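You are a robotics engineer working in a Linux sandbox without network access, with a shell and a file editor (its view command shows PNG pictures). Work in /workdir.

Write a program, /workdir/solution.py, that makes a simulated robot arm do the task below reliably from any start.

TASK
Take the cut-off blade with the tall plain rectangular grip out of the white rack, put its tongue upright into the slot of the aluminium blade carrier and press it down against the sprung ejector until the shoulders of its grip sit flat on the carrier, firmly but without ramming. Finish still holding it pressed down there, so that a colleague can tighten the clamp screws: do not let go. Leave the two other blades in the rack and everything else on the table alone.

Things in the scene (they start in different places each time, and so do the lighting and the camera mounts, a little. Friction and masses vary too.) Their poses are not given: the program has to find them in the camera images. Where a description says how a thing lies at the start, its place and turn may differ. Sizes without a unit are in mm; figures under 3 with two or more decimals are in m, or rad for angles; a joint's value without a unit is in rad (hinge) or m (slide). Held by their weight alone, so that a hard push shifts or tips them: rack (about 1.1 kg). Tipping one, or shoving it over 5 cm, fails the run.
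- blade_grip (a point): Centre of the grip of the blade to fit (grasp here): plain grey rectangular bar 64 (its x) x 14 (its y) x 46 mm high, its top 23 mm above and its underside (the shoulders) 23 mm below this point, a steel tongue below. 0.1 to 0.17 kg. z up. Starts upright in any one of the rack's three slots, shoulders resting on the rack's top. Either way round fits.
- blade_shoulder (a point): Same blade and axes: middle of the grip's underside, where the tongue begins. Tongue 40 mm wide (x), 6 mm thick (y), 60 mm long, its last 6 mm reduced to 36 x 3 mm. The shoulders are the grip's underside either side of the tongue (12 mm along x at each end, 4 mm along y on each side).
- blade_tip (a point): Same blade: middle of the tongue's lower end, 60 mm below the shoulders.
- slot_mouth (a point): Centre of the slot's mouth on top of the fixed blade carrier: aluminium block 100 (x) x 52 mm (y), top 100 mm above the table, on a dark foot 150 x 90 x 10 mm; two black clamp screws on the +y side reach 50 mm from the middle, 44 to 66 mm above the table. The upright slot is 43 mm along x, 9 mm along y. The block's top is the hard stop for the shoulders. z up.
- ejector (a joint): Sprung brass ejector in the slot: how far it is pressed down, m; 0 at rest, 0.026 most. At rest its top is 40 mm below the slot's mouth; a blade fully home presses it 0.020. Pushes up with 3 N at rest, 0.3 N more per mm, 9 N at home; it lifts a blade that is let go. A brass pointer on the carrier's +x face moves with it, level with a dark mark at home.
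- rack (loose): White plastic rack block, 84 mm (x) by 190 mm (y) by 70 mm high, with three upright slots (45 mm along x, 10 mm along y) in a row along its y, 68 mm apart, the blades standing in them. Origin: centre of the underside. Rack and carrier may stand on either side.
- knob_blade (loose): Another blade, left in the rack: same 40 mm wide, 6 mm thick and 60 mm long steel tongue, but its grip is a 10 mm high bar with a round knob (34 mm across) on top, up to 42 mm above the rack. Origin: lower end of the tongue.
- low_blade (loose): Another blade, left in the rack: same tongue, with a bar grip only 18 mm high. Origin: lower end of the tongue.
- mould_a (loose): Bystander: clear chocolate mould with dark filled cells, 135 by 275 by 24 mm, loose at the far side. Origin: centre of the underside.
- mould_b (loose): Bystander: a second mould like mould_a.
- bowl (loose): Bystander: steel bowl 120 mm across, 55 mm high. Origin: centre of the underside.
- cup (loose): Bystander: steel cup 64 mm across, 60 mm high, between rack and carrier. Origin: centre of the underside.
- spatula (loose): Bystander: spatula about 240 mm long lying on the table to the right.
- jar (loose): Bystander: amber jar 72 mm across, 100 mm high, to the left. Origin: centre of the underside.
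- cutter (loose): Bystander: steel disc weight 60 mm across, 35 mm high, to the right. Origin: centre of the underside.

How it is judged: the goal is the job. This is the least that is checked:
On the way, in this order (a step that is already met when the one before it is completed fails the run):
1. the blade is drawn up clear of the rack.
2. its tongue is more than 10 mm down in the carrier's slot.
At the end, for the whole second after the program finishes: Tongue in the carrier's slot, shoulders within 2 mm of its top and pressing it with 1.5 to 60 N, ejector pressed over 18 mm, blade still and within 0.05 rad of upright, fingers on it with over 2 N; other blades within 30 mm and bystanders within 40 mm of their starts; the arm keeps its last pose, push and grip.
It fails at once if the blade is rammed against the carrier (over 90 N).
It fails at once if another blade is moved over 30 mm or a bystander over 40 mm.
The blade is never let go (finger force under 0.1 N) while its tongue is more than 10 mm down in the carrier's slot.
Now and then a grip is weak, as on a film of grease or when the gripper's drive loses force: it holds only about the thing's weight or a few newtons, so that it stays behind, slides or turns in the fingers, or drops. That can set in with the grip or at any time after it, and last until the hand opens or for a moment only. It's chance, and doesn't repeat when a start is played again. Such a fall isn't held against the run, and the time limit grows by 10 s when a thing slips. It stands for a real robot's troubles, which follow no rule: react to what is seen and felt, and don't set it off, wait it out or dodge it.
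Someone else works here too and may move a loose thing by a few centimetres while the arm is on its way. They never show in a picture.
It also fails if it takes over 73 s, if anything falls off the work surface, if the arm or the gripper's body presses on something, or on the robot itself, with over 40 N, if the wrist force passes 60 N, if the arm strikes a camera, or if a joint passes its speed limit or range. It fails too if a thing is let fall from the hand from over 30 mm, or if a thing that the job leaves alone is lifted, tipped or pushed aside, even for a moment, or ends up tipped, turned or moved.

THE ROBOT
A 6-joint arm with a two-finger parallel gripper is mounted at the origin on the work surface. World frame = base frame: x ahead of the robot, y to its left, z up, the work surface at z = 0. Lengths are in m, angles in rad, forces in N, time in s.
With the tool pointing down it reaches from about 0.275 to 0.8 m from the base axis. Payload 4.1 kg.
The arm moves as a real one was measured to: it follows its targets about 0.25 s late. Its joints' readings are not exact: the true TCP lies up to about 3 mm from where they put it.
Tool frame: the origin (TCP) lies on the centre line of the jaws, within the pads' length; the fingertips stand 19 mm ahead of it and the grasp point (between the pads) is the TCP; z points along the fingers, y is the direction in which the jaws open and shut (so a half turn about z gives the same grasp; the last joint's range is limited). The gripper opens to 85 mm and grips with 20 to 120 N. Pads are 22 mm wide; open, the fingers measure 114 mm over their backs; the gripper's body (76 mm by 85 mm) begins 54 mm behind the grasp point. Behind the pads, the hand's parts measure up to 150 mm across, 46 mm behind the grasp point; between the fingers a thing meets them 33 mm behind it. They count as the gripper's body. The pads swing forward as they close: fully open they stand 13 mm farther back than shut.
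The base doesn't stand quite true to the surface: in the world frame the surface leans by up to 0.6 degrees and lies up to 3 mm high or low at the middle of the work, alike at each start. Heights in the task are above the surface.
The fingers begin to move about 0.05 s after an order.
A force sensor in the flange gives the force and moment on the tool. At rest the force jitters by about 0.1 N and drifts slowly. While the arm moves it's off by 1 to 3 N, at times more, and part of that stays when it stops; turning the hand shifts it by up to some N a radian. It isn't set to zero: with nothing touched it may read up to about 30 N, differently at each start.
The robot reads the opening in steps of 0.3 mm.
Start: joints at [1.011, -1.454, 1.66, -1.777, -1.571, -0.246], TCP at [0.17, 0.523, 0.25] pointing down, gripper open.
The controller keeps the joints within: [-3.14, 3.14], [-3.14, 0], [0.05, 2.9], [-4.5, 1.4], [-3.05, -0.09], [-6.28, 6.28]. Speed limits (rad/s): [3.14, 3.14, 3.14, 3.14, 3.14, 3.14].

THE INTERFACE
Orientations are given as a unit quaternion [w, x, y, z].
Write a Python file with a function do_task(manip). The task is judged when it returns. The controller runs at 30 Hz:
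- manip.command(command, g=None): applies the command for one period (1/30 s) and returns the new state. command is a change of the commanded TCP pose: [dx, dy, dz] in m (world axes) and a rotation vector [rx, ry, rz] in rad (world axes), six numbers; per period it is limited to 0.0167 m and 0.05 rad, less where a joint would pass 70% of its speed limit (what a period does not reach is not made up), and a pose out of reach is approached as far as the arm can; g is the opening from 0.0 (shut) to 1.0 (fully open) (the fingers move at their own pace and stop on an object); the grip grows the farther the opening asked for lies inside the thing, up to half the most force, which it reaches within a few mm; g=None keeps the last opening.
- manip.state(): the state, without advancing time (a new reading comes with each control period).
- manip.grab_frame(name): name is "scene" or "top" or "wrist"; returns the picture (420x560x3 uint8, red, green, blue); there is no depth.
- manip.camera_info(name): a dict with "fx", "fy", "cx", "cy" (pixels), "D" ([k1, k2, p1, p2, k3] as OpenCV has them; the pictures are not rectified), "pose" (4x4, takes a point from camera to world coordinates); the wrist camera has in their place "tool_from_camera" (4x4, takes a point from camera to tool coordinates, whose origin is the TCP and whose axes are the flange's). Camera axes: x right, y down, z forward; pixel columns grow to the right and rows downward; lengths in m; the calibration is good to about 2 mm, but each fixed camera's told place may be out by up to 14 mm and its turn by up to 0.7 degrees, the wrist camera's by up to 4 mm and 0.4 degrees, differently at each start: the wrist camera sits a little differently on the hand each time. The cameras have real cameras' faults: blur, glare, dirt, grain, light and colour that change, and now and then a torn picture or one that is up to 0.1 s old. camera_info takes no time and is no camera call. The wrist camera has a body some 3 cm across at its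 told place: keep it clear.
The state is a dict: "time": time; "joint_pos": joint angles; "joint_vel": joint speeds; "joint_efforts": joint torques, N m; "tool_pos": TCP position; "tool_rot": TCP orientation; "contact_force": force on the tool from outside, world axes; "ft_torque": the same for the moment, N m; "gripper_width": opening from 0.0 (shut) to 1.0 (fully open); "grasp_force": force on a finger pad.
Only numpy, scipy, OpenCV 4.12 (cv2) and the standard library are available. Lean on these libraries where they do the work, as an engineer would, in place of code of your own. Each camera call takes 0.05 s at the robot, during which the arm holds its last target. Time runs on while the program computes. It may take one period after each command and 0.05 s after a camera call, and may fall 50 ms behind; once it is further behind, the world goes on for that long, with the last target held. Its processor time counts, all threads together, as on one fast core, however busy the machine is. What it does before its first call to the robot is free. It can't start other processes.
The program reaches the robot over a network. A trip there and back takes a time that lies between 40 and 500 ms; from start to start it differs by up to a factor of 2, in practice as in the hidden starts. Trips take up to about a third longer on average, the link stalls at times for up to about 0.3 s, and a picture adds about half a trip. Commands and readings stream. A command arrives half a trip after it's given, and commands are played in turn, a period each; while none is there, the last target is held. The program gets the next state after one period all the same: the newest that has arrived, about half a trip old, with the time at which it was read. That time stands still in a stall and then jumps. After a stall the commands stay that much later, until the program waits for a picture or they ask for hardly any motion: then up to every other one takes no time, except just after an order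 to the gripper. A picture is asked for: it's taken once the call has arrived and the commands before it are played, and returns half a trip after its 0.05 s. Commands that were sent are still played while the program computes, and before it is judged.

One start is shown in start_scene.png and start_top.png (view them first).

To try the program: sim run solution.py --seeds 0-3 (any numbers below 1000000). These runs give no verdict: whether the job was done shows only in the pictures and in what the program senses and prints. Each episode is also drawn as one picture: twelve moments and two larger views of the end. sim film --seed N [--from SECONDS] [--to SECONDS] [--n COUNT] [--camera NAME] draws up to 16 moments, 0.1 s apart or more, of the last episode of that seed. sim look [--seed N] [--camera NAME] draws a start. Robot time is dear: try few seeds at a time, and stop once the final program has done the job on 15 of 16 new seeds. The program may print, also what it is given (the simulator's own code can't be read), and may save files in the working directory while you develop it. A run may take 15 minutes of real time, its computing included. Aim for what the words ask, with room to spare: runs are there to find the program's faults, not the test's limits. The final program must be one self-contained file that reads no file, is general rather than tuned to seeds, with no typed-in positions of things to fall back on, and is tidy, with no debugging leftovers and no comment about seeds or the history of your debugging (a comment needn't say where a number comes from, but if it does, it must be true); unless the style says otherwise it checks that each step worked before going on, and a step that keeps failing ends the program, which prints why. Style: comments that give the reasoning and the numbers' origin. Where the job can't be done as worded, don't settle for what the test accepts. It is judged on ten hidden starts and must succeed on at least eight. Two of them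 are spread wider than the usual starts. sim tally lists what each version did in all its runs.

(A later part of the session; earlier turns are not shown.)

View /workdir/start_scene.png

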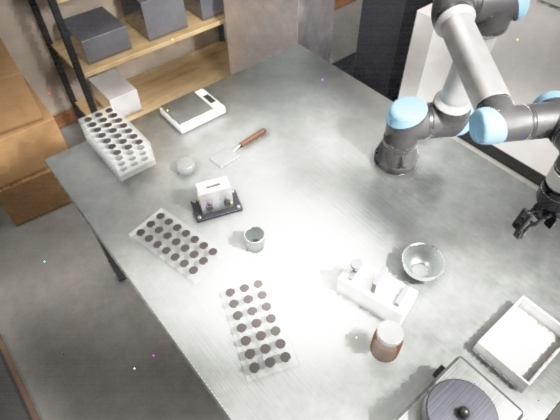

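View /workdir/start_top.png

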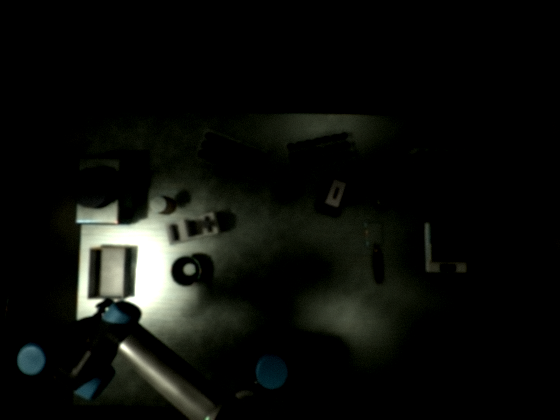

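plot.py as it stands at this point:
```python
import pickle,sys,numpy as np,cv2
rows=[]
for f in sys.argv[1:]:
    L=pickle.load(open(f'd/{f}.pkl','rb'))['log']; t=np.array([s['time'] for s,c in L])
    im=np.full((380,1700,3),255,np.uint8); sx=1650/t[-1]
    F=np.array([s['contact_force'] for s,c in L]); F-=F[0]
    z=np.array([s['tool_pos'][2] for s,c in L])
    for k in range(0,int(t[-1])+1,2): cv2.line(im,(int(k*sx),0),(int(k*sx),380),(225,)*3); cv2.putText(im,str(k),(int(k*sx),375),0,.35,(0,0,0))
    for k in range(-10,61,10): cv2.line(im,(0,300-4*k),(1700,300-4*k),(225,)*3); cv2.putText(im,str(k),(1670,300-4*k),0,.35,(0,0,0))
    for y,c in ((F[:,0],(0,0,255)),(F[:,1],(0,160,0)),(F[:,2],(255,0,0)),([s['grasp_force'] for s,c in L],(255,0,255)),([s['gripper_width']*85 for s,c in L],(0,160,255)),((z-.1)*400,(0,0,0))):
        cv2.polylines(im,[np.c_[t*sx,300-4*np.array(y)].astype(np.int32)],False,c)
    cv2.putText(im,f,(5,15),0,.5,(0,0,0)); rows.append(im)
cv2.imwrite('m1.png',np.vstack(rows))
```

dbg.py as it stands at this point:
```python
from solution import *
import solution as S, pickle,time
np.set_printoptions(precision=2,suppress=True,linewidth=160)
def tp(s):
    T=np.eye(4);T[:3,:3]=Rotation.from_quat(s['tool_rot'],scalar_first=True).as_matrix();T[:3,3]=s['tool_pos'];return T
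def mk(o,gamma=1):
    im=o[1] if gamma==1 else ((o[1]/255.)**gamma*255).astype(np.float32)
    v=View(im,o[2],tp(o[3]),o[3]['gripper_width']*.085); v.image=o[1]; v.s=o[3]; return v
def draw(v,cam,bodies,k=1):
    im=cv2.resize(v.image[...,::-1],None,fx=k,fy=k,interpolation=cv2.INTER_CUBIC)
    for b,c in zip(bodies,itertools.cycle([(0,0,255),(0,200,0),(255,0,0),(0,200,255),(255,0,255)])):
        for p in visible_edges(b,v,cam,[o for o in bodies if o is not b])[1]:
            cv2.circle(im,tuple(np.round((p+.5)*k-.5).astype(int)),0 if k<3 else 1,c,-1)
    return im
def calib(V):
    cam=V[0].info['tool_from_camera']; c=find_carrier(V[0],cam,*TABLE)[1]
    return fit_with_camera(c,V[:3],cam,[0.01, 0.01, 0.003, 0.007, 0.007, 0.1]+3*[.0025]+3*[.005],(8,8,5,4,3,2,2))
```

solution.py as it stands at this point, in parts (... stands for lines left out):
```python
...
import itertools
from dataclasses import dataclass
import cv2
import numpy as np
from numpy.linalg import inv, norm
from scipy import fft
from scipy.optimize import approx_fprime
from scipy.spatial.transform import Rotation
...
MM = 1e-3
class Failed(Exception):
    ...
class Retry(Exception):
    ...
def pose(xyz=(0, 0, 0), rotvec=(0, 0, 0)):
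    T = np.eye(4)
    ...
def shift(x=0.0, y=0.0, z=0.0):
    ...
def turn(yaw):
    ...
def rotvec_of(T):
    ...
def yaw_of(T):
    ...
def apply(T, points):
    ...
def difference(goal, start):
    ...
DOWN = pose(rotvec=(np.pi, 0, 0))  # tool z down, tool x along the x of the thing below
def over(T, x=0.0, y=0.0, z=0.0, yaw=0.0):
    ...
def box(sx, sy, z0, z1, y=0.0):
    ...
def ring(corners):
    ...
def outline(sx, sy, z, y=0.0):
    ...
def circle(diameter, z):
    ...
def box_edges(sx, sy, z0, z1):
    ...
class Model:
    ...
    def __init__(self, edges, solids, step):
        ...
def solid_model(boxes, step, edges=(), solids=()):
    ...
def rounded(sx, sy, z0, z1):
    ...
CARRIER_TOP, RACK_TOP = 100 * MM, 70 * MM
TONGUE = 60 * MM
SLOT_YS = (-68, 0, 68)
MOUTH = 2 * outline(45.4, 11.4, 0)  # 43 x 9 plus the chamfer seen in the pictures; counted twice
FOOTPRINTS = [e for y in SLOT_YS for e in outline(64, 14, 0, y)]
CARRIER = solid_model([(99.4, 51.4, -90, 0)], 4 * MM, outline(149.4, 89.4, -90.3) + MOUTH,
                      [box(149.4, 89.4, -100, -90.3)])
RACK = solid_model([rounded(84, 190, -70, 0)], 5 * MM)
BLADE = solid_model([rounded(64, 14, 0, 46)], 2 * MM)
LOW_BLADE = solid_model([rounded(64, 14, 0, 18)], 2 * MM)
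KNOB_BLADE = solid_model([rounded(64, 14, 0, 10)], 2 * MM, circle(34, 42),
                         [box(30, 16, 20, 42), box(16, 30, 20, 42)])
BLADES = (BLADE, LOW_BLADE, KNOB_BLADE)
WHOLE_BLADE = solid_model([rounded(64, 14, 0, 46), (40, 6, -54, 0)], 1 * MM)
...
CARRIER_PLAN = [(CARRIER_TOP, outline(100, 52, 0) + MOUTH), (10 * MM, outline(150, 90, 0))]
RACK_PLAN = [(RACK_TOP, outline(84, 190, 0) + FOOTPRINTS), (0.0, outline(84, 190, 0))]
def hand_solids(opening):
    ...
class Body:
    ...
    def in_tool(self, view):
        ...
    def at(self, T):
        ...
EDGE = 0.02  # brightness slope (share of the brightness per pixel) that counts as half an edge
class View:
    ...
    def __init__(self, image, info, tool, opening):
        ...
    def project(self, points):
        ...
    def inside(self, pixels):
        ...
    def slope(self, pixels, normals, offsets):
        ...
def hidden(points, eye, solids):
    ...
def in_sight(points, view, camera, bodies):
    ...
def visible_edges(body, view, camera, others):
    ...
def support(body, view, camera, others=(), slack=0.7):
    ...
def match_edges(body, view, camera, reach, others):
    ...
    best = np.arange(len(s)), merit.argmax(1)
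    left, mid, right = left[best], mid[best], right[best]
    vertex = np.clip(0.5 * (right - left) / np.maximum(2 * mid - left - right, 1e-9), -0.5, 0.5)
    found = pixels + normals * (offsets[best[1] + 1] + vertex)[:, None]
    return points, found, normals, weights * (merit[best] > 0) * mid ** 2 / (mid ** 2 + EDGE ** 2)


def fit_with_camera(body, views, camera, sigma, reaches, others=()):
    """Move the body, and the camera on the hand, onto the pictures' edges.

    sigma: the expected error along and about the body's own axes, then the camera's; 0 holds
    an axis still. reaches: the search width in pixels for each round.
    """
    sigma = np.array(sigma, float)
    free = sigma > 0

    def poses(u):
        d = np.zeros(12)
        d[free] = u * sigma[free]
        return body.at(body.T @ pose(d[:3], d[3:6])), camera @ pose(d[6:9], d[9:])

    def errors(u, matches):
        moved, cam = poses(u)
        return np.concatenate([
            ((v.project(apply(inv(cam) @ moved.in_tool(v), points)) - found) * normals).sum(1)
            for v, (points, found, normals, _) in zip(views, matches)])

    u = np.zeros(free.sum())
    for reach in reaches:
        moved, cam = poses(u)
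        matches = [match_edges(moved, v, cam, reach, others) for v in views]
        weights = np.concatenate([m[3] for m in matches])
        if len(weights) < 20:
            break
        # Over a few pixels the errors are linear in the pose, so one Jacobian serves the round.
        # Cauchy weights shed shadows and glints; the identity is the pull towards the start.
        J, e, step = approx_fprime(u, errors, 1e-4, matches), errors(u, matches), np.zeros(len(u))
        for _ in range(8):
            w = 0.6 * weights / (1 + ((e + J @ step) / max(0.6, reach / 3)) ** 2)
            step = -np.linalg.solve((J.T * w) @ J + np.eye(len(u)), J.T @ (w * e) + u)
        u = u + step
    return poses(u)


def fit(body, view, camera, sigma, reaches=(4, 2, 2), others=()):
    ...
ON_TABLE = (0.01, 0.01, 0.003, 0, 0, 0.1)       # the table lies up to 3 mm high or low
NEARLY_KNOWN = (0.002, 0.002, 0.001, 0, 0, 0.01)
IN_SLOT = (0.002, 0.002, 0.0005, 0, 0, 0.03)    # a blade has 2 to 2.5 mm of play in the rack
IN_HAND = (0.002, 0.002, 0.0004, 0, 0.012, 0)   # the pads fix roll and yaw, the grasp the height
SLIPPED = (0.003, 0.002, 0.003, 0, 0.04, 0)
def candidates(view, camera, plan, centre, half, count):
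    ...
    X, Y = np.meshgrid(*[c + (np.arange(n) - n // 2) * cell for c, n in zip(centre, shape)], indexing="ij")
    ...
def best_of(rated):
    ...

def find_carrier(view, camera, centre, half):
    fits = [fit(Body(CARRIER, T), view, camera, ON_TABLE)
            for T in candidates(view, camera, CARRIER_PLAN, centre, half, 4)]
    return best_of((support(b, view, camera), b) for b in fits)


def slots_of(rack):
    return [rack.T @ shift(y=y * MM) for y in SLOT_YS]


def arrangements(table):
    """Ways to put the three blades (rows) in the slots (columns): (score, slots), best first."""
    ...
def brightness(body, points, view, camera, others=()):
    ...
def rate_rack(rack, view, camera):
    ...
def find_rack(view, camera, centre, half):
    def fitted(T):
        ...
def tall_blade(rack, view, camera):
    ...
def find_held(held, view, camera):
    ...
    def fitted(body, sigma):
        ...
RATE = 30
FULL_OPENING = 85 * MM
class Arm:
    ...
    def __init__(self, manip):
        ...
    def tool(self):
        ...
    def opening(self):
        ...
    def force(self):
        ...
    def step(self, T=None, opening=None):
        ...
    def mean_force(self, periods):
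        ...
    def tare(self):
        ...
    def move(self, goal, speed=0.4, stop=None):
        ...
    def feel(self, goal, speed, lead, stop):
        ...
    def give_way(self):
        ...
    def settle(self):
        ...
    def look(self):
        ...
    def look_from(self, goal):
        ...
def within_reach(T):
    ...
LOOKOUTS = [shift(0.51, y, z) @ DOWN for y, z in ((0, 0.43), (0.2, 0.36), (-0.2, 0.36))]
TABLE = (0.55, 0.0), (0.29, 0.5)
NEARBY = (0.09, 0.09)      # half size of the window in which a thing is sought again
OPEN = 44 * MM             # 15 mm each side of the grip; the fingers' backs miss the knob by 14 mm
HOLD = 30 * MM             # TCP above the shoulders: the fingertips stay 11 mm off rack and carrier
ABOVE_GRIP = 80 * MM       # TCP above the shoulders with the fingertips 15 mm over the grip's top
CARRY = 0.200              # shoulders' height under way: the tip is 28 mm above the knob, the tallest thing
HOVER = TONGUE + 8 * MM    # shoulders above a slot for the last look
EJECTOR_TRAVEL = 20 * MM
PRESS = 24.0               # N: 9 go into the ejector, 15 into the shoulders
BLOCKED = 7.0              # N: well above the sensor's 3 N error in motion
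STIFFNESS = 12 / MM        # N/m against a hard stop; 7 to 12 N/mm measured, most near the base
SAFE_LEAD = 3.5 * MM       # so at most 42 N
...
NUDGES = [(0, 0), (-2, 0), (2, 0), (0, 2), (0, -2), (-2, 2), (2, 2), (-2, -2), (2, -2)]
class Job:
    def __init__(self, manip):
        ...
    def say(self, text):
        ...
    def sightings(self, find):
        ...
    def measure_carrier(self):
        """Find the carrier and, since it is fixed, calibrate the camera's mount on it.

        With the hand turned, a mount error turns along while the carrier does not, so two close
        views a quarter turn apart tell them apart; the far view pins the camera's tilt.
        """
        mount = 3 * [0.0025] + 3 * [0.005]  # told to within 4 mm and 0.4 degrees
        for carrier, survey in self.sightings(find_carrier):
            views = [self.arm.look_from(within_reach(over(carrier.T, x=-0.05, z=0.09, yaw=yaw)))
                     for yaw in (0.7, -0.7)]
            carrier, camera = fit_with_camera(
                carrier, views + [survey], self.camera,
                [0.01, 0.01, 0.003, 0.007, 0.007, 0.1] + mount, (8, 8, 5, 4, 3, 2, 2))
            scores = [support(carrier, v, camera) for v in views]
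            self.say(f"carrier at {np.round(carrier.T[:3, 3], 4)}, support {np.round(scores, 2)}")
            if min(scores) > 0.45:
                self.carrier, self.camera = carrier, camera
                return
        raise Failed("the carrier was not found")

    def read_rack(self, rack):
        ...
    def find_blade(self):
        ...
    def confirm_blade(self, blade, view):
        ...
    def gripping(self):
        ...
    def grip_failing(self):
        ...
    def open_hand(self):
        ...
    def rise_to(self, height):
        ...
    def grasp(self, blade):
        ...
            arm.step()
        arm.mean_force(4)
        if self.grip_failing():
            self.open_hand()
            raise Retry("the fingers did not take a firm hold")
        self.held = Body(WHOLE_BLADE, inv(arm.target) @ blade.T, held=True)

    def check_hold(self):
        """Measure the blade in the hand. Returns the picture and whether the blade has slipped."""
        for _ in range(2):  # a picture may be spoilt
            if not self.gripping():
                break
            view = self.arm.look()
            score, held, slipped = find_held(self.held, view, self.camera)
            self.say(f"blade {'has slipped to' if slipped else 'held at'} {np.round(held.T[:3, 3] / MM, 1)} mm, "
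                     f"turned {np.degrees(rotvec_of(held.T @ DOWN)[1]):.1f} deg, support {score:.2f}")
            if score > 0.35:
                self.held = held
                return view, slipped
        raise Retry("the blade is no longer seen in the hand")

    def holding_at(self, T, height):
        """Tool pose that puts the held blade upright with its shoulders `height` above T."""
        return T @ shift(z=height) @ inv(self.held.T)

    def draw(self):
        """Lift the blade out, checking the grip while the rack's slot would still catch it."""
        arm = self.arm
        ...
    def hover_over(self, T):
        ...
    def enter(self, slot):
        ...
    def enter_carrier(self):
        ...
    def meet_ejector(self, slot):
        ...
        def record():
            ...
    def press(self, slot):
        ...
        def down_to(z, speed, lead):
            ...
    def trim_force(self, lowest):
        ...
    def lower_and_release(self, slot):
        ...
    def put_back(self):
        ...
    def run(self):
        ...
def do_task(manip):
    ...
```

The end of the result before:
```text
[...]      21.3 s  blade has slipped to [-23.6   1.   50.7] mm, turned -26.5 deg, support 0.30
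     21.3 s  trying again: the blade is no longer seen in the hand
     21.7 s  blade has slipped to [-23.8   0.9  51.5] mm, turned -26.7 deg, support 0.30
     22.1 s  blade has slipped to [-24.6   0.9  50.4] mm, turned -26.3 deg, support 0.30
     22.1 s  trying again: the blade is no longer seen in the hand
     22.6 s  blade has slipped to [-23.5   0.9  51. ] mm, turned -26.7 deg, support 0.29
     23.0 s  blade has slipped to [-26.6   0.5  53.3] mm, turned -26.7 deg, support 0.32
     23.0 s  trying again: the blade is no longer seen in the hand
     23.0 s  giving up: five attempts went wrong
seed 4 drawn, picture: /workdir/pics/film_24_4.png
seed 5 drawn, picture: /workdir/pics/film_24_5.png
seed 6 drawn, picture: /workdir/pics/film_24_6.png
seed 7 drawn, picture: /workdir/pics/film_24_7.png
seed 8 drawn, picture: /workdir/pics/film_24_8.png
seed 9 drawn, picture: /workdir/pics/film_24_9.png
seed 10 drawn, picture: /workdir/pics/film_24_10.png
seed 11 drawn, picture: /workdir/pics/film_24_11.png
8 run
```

```bash
cd /workdir; cat > views.py <<'E'
import pickle,sys,cv2,numpy as np
V=pickle.load(open(f'd/{sys.argv[1]}.pkl','rb'))['views']; idx=[int(a) for a in sys.argv[2:]] or range(len(V))
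ims=[]
for i in idx:
    im=V[i][1][...,::-1].copy(); cv2.putText(im,'%d %.1f'%(i,V[i][3]['time']),(5,20),0,.6,(0,0,255),2); ims.append(im)
while len(ims)%3: ims.append(ims[0]*0)
cv2.imwrite('m2.png',np.vstack([np.hstack(ims[i:i+3]) for i in range(0,len(ims),3)]))
E
python3 views.py c11 0 1 2 3 4 5 6 8 10; python3 plot.py c11
```

View /workdir/m2.png

View /workdir/m1.png

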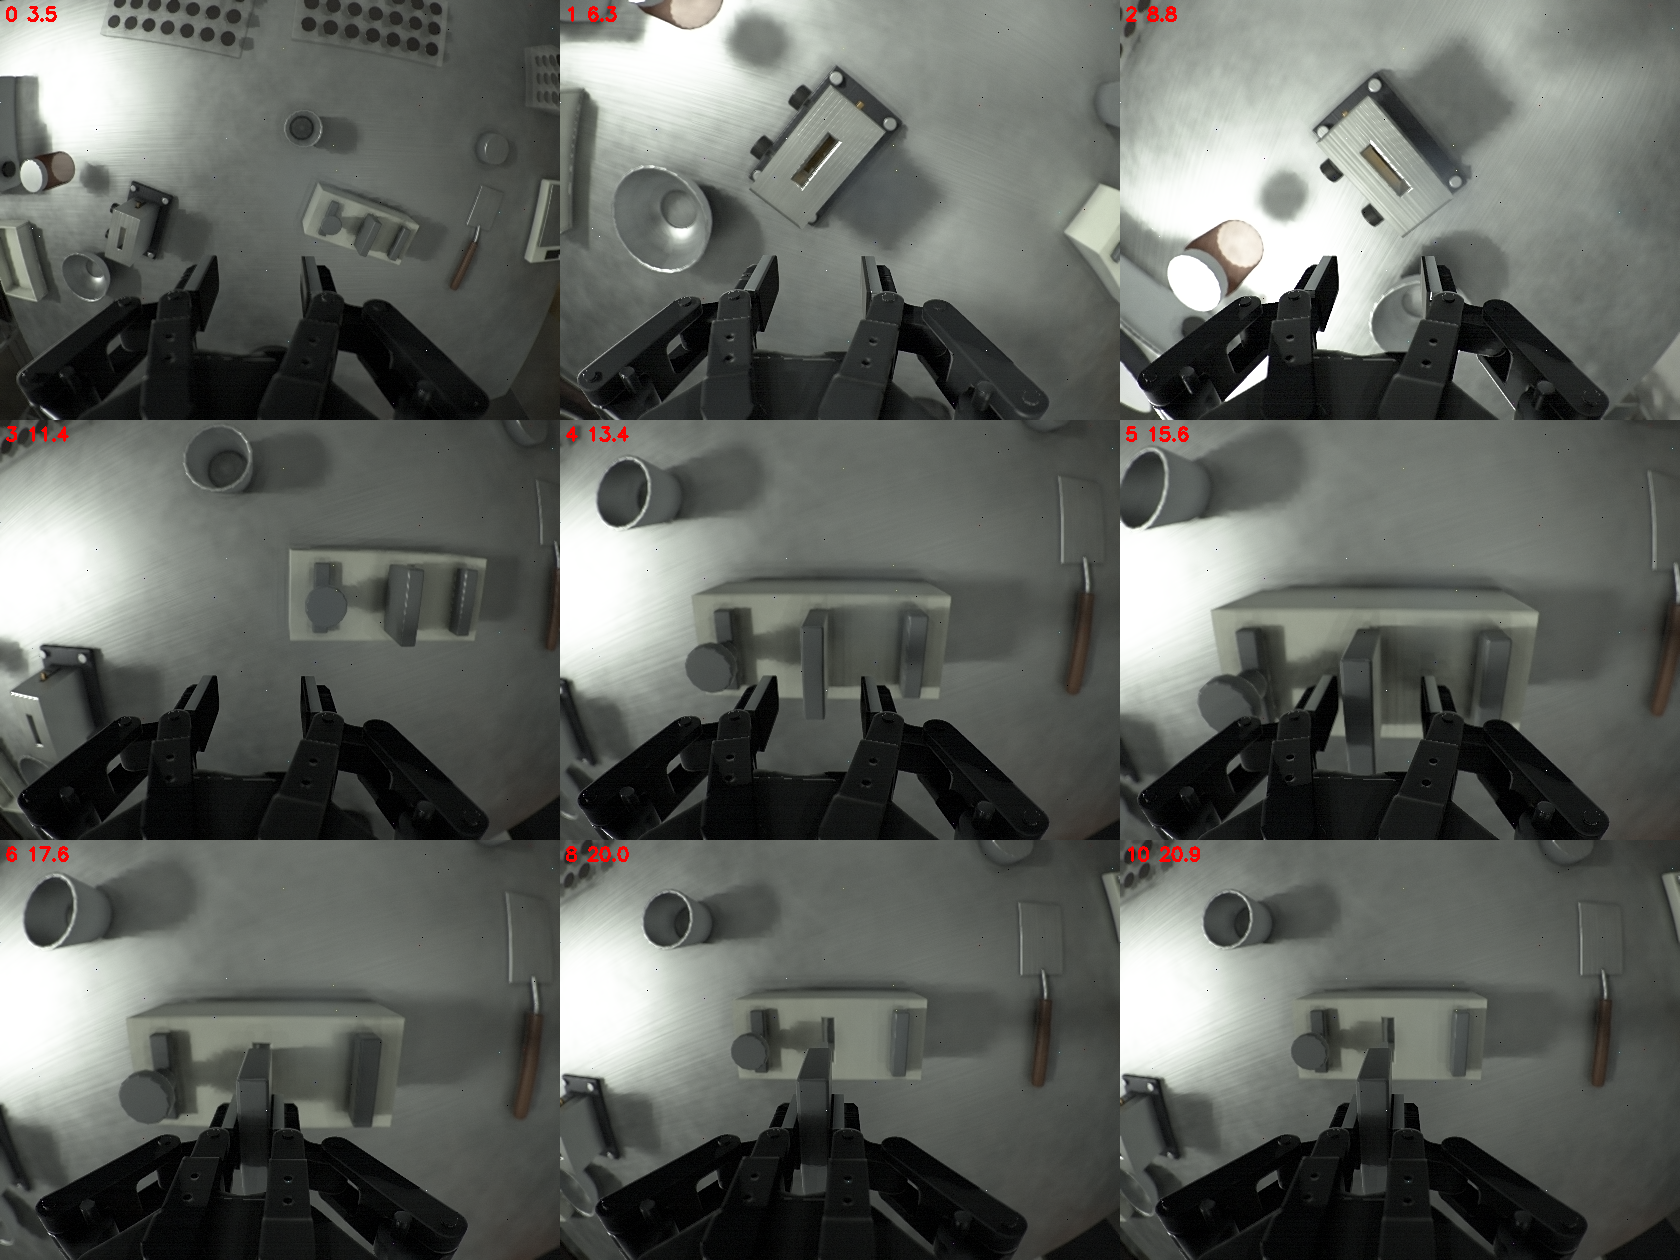

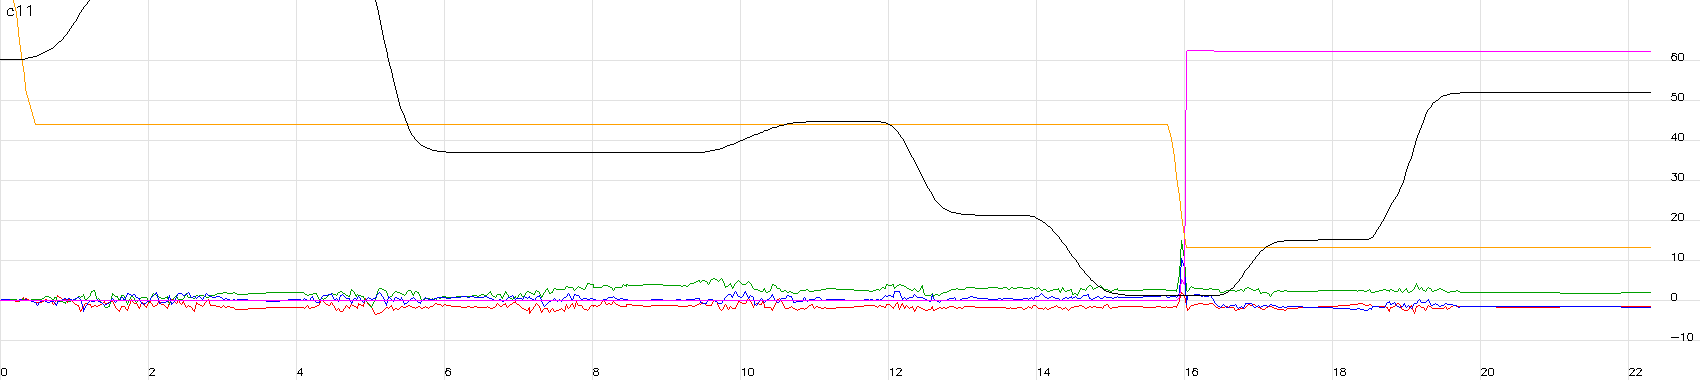

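```bash
cd /workdir; cat > t8.py <<'E'
from dbg import *
r=pickle.load(open(f'd/c11.pkl','rb'));V=[mk(o) for o in r['views']]; c,cam=calib(V); cam0=V[0].info['tool_from_camera']; d=inv(cam0)@cam
print(c.T[:3,3]*1e3,np.degrees(rotvec_of(c.T)),d[:3,3]*1e3,np.degrees(rotvec_of(d)))
c0=find_carrier(V[0],cam0,*TABLE)[1]
ims=[draw(v,cam,[c],3)[150:750,500:1100] for v in V[1:3]]+[draw(V[0],cam,[c],3)[400:1000,100:700]]
i2=[]
for v in V[1:3]:
    t=time.process_time();sc,b=find_carrier(v,cam0,c0.T[:2,3],(.03,.03)); print(sc,b.T[:3,3]*1e3,time.process_time()-t); i2.append(draw(v,cam0,[b],3)[150:750,500:1100])
i2.append(draw(V[0],cam0,[c0],3)[400:1000,100:700]);print(c0.T[:3,3]*1e3)
cv2.imwrite('m1.png',np.vstack([np.hstack(ims),np.hstack(i2)]))
E
python3 t8.py
```

View /workdir/m1.png

```text
[391.95 263.94  98.98] [ -0.34   0.16 -21.52] [ 6.74 -3.96 -3.51] [-0.08 -0.36 -0.49]
0.7205711292599221 [386.33 267.23  97.43] 0.08072645699999992
0.7212092490041992 [385.87 273.11  97.27] 0.08289058100000002
[393.38 262.73 102.13]
```

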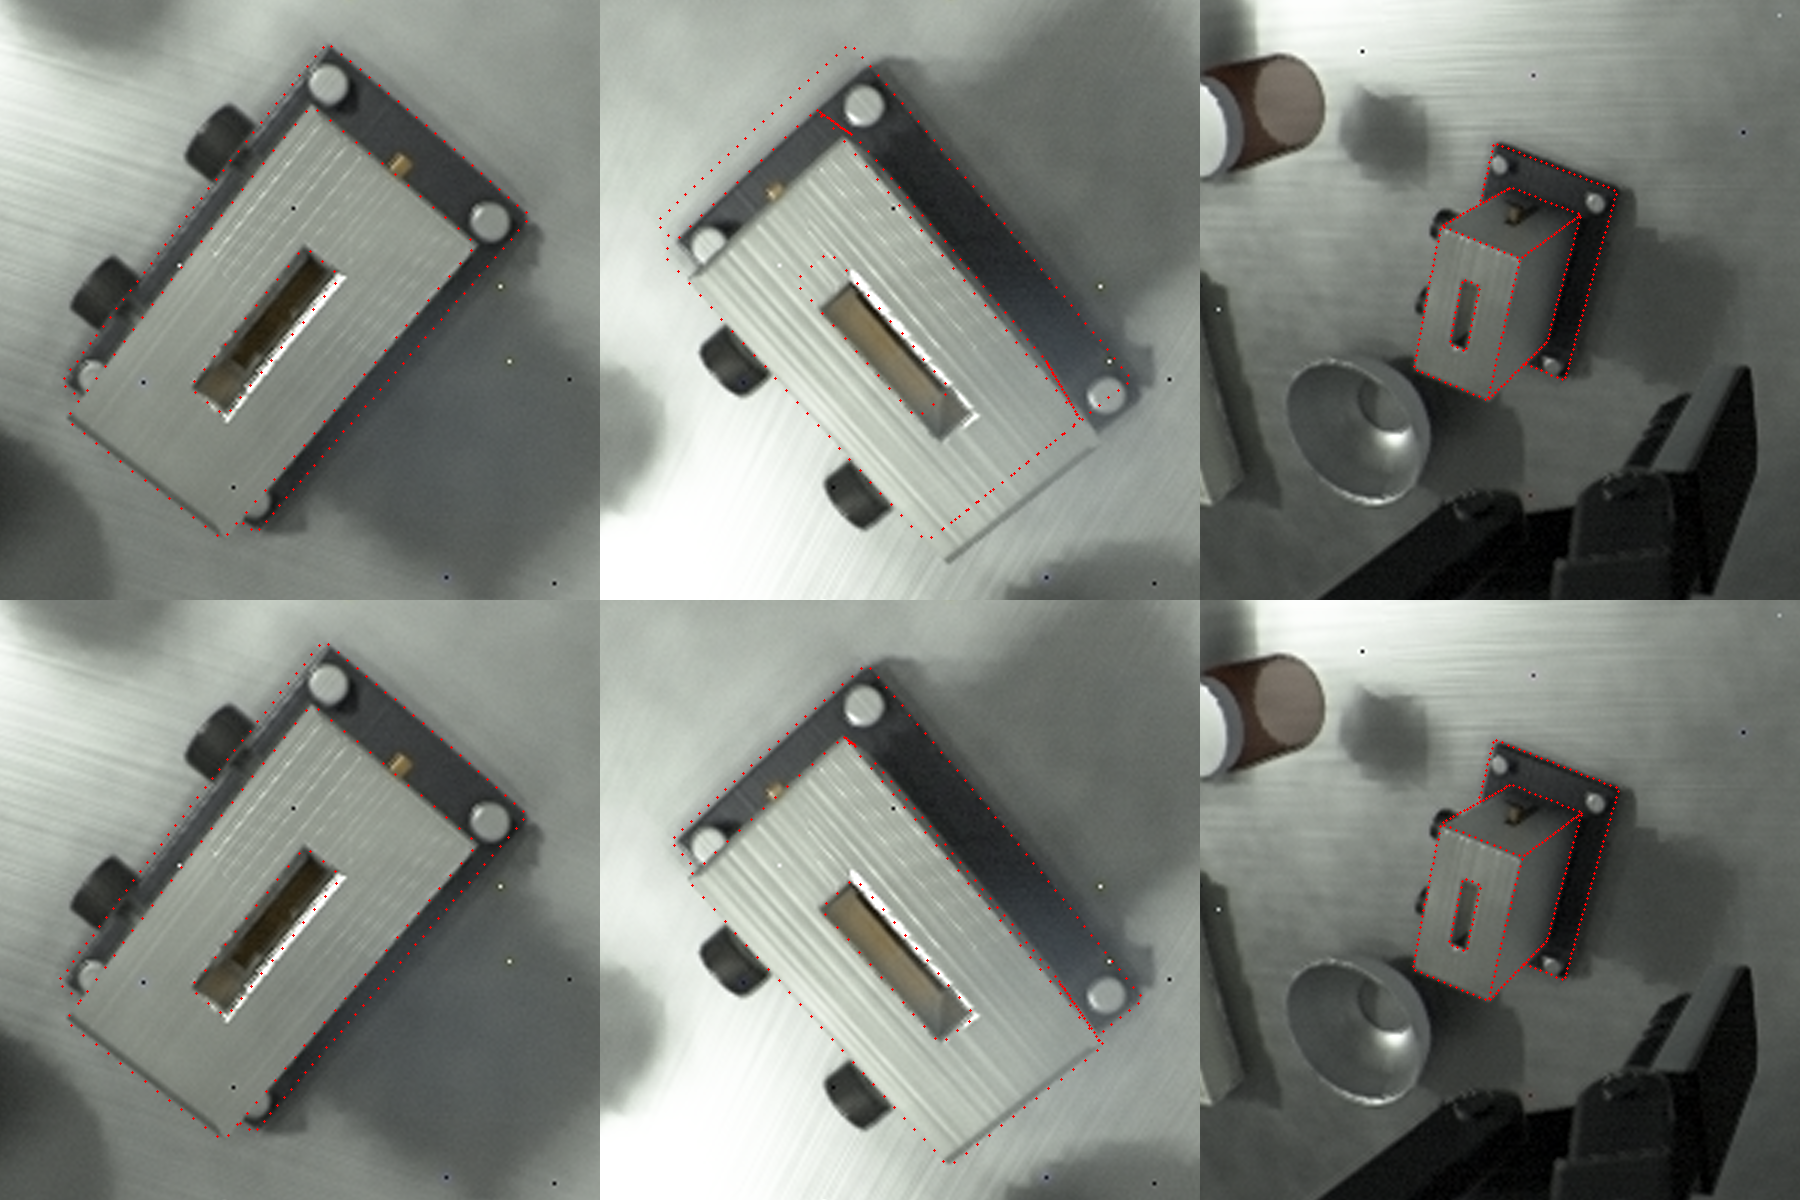

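```bash
cd /workdir; python3 - <<'E'
s=open('solution.py').read()
def rep(a,b):
    global s
    assert s.count(a)==1,a
    s=s.replace(a,b)
def between(a,b,new):
    global s
    i=s.index(a); j=s.index(b,i); s=s[:i]+new+s[j:]
rep("def fit_with_camera(body, views, camera, sigma, reaches, others=()):","def fit_with_camera(body, views, camera, sigma, reaches, others=(), seen=None):")
rep('''reaches: the search width in pixels for each round.
''','''reaches: the search width in pixels for each round. seen: the body as found
    in each view on its own; the first round then takes its edges from there.
''')
rep('''        matches = [match_edges(moved, v, cam, reach, others) for v in views]
''','''        matches = [match_edges(b, v, cam, reach, others) for b, v in zip(seen or itertools.repeat(moved), views)]
        scale, seen = (10 if seen else max(0.6, reach / 3)), None
''')
rep("/ max(0.6, reach / 3)) ** 2)","/ scale) ** 2)")
between("        mount = 3 *","        raise Failed(\"the carrier was not found\")",'''        for rough, survey in self.sightings(find_carrier):
            views, seen = [survey], [rough]
            for yaw in (0.7, -0.7):
                goal = within_reach(over(seen[-1].T, x=-0.05, z=0.09, yaw=yaw))
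                for _ in range(2):  # a picture may be spoilt
                    view = self.arm.look_from(goal)
                    score, carrier = find_carrier(view, self.camera, seen[-1].T[:2, 3], (0.04, 0.04))
                    if score > 0.5:
                        views.append(view)
                        seen.append(carrier)
                        break
                else:
                    break
            if len(views) < 3:
                continue
            carrier, camera = calibrate(views, seen, self.camera)
            scores = [support(carrier, v, camera) for v in views[1:]]
            self.say(f"carrier at {np.round(carrier.T[:3, 3], 4)}, support {np.round(scores, 2)}")
            if min(scores) > 0.5:
                self.carrier, self.camera = carrier, camera
                return
''')
rep('''def slots_of(''','''def calibrate(views, seen, camera):
    """One carrier pose and one camera mount that explain all views."""
    leaning = [0.01, 0.01, 0.003, 0.007, 0.007, 0.1]  # the table leans by up to 0.6 degrees
    mount = 3 * [0.0025] + 3 * [0.005]                # told to within 4 mm and 0.4 degrees
    start = Body(CARRIER, pose((*seen[-1].T[:2, 3], CARRIER_TOP), (0, 0, yaw_of(seen[-1].T))))
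    # A view may have found it half a turn round, which is the same to look at.
    seen = [b if (inv(start.T) @ b.T)[0, 0] > 0 else b.at(b.T @ turn(np.pi)) for b in seen]
    return fit_with_camera(start, views, camera, leaning + mount, (2, 3, 2, 2), seen=seen)


def slots_of(''')
between('    def check_hold(','    def holding_at','''    def check_hold(self):
        """Measure the blade in the hand. Returns the picture, and whether it has or may have slipped."""
        for _ in range(2):  # a picture may be spoilt
            if not self.gripping():
                raise Retry("the blade has left the hand")
            view = self.arm.look()
            score, held, slipped = find_held(self.held, view, self.camera)
            if score > 0.38:
                self.say(f"blade {'has slipped to' if slipped else 'held at'} {np.round(held.T[:3, 3] / MM, 1)} mm, "
                         f"turned {np.degrees(rotvec_of(held.T @ DOWN)[1]):.1f} deg, support {score:.2f}")
                self.held = held
                return view, slipped
        self.say("the blade is felt in the hand but not made out")
        return view, True

''')
open('solution.py','w').write(s)
s=open('dbg.py').read()
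s=s[:s.index('def calib')]+'''def calib(V):
    cam=V[0].info['tool_from_camera']; seen=[find_carrier(V[0],cam,*TABLE)]
    for v in V[1:3]: seen.append(find_carrier(v,cam,seen[-1][1].T[:2,3],(.04,.04)))
    calib.sc=np.array([s[0] for s in seen])
    return calibrate(V[:3],[s[1] for s in seen],cam)
'''
open('dbg.py','w').write(s)
E
cat > t9.py <<'E'
from dbg import *
import sys,glob
gain=float(sys.argv[1]); 
for f in sys.argv[2:]:
    r=pickle.load(open(f,'rb'))
    V=[mk((o[0],np.clip(o[1]*gain+np.random.randn(*o[1].shape)*(3 if gain!=1 else 0),0,255).astype(np.uint8),o[2],o[3])) for o in r['views']]; c,cam=calib(V); d=inv(V[0].info['tool_from_camera'])@cam
    s0,r0=find_rack(V[0],cam,*TABLE); s1,r1=find_rack(V[3],cam,r0.T[:2,3],NEARBY); m,b,_=tall_blade(r1,V[3],cam)
    H=[v for v in V if v.s['gripper_width']<.2][:2]
    hs=[find_held(Body(WHOLE_BLADE,shift(z=.03)@DOWN,True),v,cam) for v in H]
    print(f,calib.sc,np.array([support(c,v,cam) for v in V[:3]]),c.T[:3,3]*1e3,d[:3,3]*1e3,'rack %.2f %.2f d=%.0f m=%.2f'%(s0,s1,norm(r0.T[:2,3]-r1.T[:2,3])*1e3,m),(b.T[:2,3]*1e3).round(),[('%.2f y%.1f'%(h[0],h[1].T[1,3]*1e3),h[2]) for h in hs])
E
for g in 1 1.6 0.4; do OMP_NUM_THREADS=1 python3 t9.py $g d/c?.pkl d/c1?.pkl > o$g.txt & done; wait; cat o1.txt; echo; cat o1.6.txt; echo; cat o0.4.txt
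```

```text
d/c0.pkl [0.57 0.69 0.83] [0.54 0.69 0.84] [506.41 286.47  99.58] [-0.65 -3.55 -1.39] rack 0.85 0.82 d=2 m=0.14 [ 445. -392.] [('0.67 y1.2', False), ('0.71 y1.1', False)]
d/c1.pkl [0.8  0.82 0.77] [0.73 0.75 0.77] [ 607.66 -235.76  102.58] [ 0.77 -2.28  1.17] rack 0.84 0.85 d=4 m=0.26 [392. 245.] [('0.65 y-0.2', False), ('0.58 y-0.0', False)]
d/c2.pkl [0.62 0.64 0.77] [0.67 0.68 0.8 ] [443.01 116.47  98.  ] [-1.16 -4.22 -2.75] rack 0.78 0.79 d=1 m=0.14 [ 427. -305.] [('0.48 y-0.1', False), ('0.61 y0.5', True)]
d/c3.pkl [0.71 0.63 0.93] [0.63 0.74 0.82] [ 418.55 -148.64  101.45] [-1.51 -1.92  0.47] rack 0.80 0.73 d=2 m=0.17 [555. 159.] [('0.52 y-0.1', False), ('0.59 y-0.2', False)]
d/c4.pkl [0.73 0.7  0.73] [0.67 0.7  0.87] [489.93 281.81  96.87] [ 0.3  -0.11 -2.31] rack 0.84 0.72 d=2 m=0.14 [696. -52.] [('0.65 y0.6', False), ('0.71 y0.7', False)]
d/c5.pkl [0.77 0.73 0.84] [0.74 0.74 0.87] [ 600.18 -160.64   99.91] [-1.73  2.15  0.59] rack 0.86 0.90 d=4 m=0.25 [432. 308.] [('0.62 y-0.0', False), ('0.53 y0.1', False)]
d/c6.pkl [0.81 0.85 0.88] [0.82 0.87 0.93] [592.79 156.07 100.22] [-1.33 -1.87 -0.41] rack 0.83 0.79 d=1 m=0.16 [ 619. -194.] [('0.63 y0.5', False), ('0.63 y0.4', False)]
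d/c7.pkl [0.83 0.65 0.85] [0.75 0.76 0.84] [ 522.96 -249.63  101.73] [-0.03 -1.66  0.75] rack 0.67 0.63 d=7 m=0.04 [529. 207.] [('0.58 y-0.5', False), ('0.61 y-0.2', False)]
d/c8.pkl [0.9  0.71 0.9 ] [0.89 0.77 0.92] [557.37 105.28 100.36] [ 1.59 -3.11 -0.69] rack 0.79 0.75 d=2 m=0.11 [ 420. -277.] [('0.53 y-0.1', False), ('0.65 y0.0', False)]
d/c9.pkl [0.84 0.86 0.79] [0.85 0.86 0.85] [ 581.92 -197.67  101.73] [-2.48 -1.14  0.9 ] rack 0.75 0.74 d=3 m=0.20 [628. 188.] [('0.61 y-0.4', False), ('0.63 y-0.3', False)]
d/c10.pkl [0.77 0.76 0.91] [0.79 0.76 0.88] [608.81 157.53  98.31] [ 2.49 -3.41 -2.27] rack 0.84 0.82 d=2 m=0.14 [ 469. -300.] [('0.70 y0.5', False), ('0.63 y-0.1', True)]
d/c11.pkl [0.81 0.72 0.72] [0.72 0.81 0.78] [389.68 270.43  97.96] [-0.02 -4.39 -2.83] rack 0.77 0.77 d=1 m=0.15 [ 405. -157.] [('0.66 y0.4', False), ('0.68 y0.4', False)]

d/c0.pkl [0.41 0.5  0.  ] [0.4  0.38 0.  ] [ 751.11 -191.     99.6 ] [-0.73  0.72 -0.07] rack 0.65 0.73 d=5 m=0.14 [ 440. -389.] [('0.38 y0.2', True), ('0.42 y-0.1', False)]
d/c1.pkl [0.56 0.54 0.71] [0.6  0.7  0.75] [ 608.88 -236.15  101.12] [ 1.08 -2.13  0.16] rack 0.36 0.48 d=42 m=0.00 [ 606. -170.] [('0.51 y-0.1', False), ('0.46 y0.4', False)]
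d/c2.pkl [0.63 0.65 0.73] [0.69 0.72 0.78] [443.21 116.56  98.04] [-1.12 -4.63 -2.84] rack 0.75 0.81 d=2 m=0.11 [ 428. -305.] [('0.55 y0.4', True), ('0.62 y0.5', True)]
d/c3.pkl [0.71 0.63 0.84] [0.63 0.67 0.85] [ 418.52 -148.64  101.62] [-1.74 -2.04  0.55] rack 0.47 0.60 d=52 m=0.12 [557. 147.] [('0.67 y0.2', True), ('0.60 y-0.2', False)]
d/c4.pkl [0.62 0.72 0.76] [0.56 0.72 0.81] [489.85 281.79  97.14] [ 0.85 -0.16 -2.13] rack 0.83 0.72 d=2 m=0.13 [696. -52.] [('0.67 y0.8', False), ('0.73 y0.9', False)]
d/c5.pkl [0.67 0.55 0.87] [0.69 0.57 0.87] [ 600.24 -160.43  100.16] [-1.72  2.43  0.86] rack 0.79 0.88 d=4 m=0.22 [432. 307.] [('0.61 y-0.1', False), ('0.55 y0.0', False)]
d/c6.pkl [0.83 0.8  0.82] [0.82 0.81 0.85] [592.35 156.02 101.1 ] [-1.14 -1.85  0.23] rack 0.81 0.81 d=1 m=0.17 [ 619. -194.] [('0.65 y0.6', False), ('0.52 y0.4', False)]
d/c7.pkl [0.84 0.5  0.79] [0.78 0.67 0.82] [ 523.32 -249.7   102.  ] [-0.48 -2.09  0.81] rack 0.41 0.57 d=2 m=0.00 [528. 207.] [('0.57 y-0.7', False), ('0.59 y-0.4', False)]
d/c8.pkl [0.9  0.69 0.8 ] [0.89 0.7  0.86] [557.43 105.15 100.47] [ 1.56 -3.32 -0.67] rack 0.79 0.76 d=2 m=0.10 [ 420. -277.] [('0.55 y-0.1', False), ('0.68 y0.0', False)]
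d/c9.pkl [0.85 0.64 0.87] [0.86 0.74 0.9 ] [ 582.52 -197.47  100.86] [-2.15 -1.24  0.24] rack 0.63 0.71 d=3 m=0.21 [628. 188.] [('0.61 y-0.3', False), ('0.53 y-0.4', False)]
d/c10.pkl [0.74 0.77 0.88] [0.79 0.75 0.9 ] [608.8  157.5   98.36] [ 2.55 -3.37 -2.23] rack 0.85 0.82 d=2 m=0.14 [ 469. -300.] [('0.70 y0.6', False), ('0.65 y-0.1', True)]
d/c11.pkl [0.83 0.72 0.67] [0.73 0.78 0.75] [389.6  270.42  97.95] [-0.03 -4.27 -2.8 ] rack 0.77 0.77 d=1 m=0.14 [ 405. -157.] [('0.68 y0.4', False), ('0.69 y0.4', False)]

d/c0.pkl [0.56 0.72 0.83] [0.53 0.69 0.84] [506.38 286.45  99.57] [-0.62 -3.58 -1.41] rack 0.84 0.81 d=2 m=0.11 [ 446. -392.] [('0.66 y1.2', False), ('0.67 y1.2', False)]
d/c1.pkl [0.77 0.81 0.73] [0.66 0.74 0.73] [ 608.06 -235.85  101.92] [ 1.2  -2.18  0.73] rack 0.82 0.83 d=4 m=0.25 [393. 245.] [('0.62 y-0.1', False), ('0.54 y0.2', False)]
d/c2.pkl [0.61 0.62 0.74] [0.66 0.75 0.77] [442.89 116.92  97.89] [-0.92 -3.58 -2.63] rack 0.75 0.78 d=1 m=0.12 [ 427. -305.] [('0.46 y-0.2', False), ('0.47 y-0.3', False)]
d/c3.pkl [0.71 0.62 0.9 ] [0.63 0.72 0.83] [ 418.54 -148.68  101.51] [-1.54 -1.94  0.5 ] rack 0.77 0.71 d=1 m=0.13 [556. 159.] [('0.58 y0.2', True), ('0.58 y-0.1', False)]
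d/c4.pkl [0.74 0.7  0.83] [0.66 0.7  0.85] [489.9  281.82  96.91] [ 0.34 -0.17 -2.3 ] rack 0.82 0.69 d=2 m=0.09 [697. -52.] [('0.64 y0.6', False), ('0.68 y0.7', False)]
d/c5.pkl [0.77 0.71 0.81] [0.73 0.72 0.84] [ 600.24 -160.71   99.81] [-1.61  2.14  0.52] rack 0.84 0.88 d=4 m=0.22 [432. 308.] [('0.55 y0.1', False), ('0.56 y-0.1', True)]
d/c6.pkl [0.78 0.83 0.9 ] [0.79 0.85 0.9 ] [592.82 156.06 100.07] [-1.36 -1.87 -0.52] rack 0.78 0.76 d=1 m=0.15 [ 619. -194.] [('0.64 y0.5', False), ('0.61 y0.3', False)]
d/c7.pkl [0.81 0.61 0.84] [0.74 0.76 0.84] [ 523.17 -249.48  101.1 ] [ 0.42 -1.74  0.27] rack 0.66 0.67 d=2 m=0.12 [530. 217.] [('0.56 y-0.3', False), ('0.59 y-0.1', False)]
d/c8.pkl [0.89 0.7  0.88] [0.87 0.77 0.89] [557.33 105.29 100.34] [ 1.59 -3.14 -0.71] rack 0.76 0.73 d=2 m=0.14 [ 419. -277.] [('0.51 y-0.1', False), ('0.61 y0.0', False)]
d/c9.pkl [0.79 0.84 0.82] [0.81 0.84 0.81] [ 581.97 -197.71  101.62] [-2.4  -1.16  0.82] rack 0.73 0.72 d=3 m=0.14 [628. 188.] [('0.55 y-0.3', False), ('0.58 y-0.2', False)]
d/c10.pkl [0.73 0.74 0.82] [0.76 0.73 0.82] [608.84 157.52  98.31] [ 2.52 -3.38 -2.26] rack 0.83 0.78 d=2 m=0.12 [ 469. -300.] [('0.67 y0.5', False), ('0.54 y0.5', False)]
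d/c11.pkl [0.76 0.7  0.73] [0.66 0.77 0.78] [389.66 270.43  97.98] [-0.08 -4.47 -2.84] rack 0.73 0.73 d=1 m=0.09 [ 405. -157.] [('0.58 y0.4', False), ('0.59 y0.4', False)]
```

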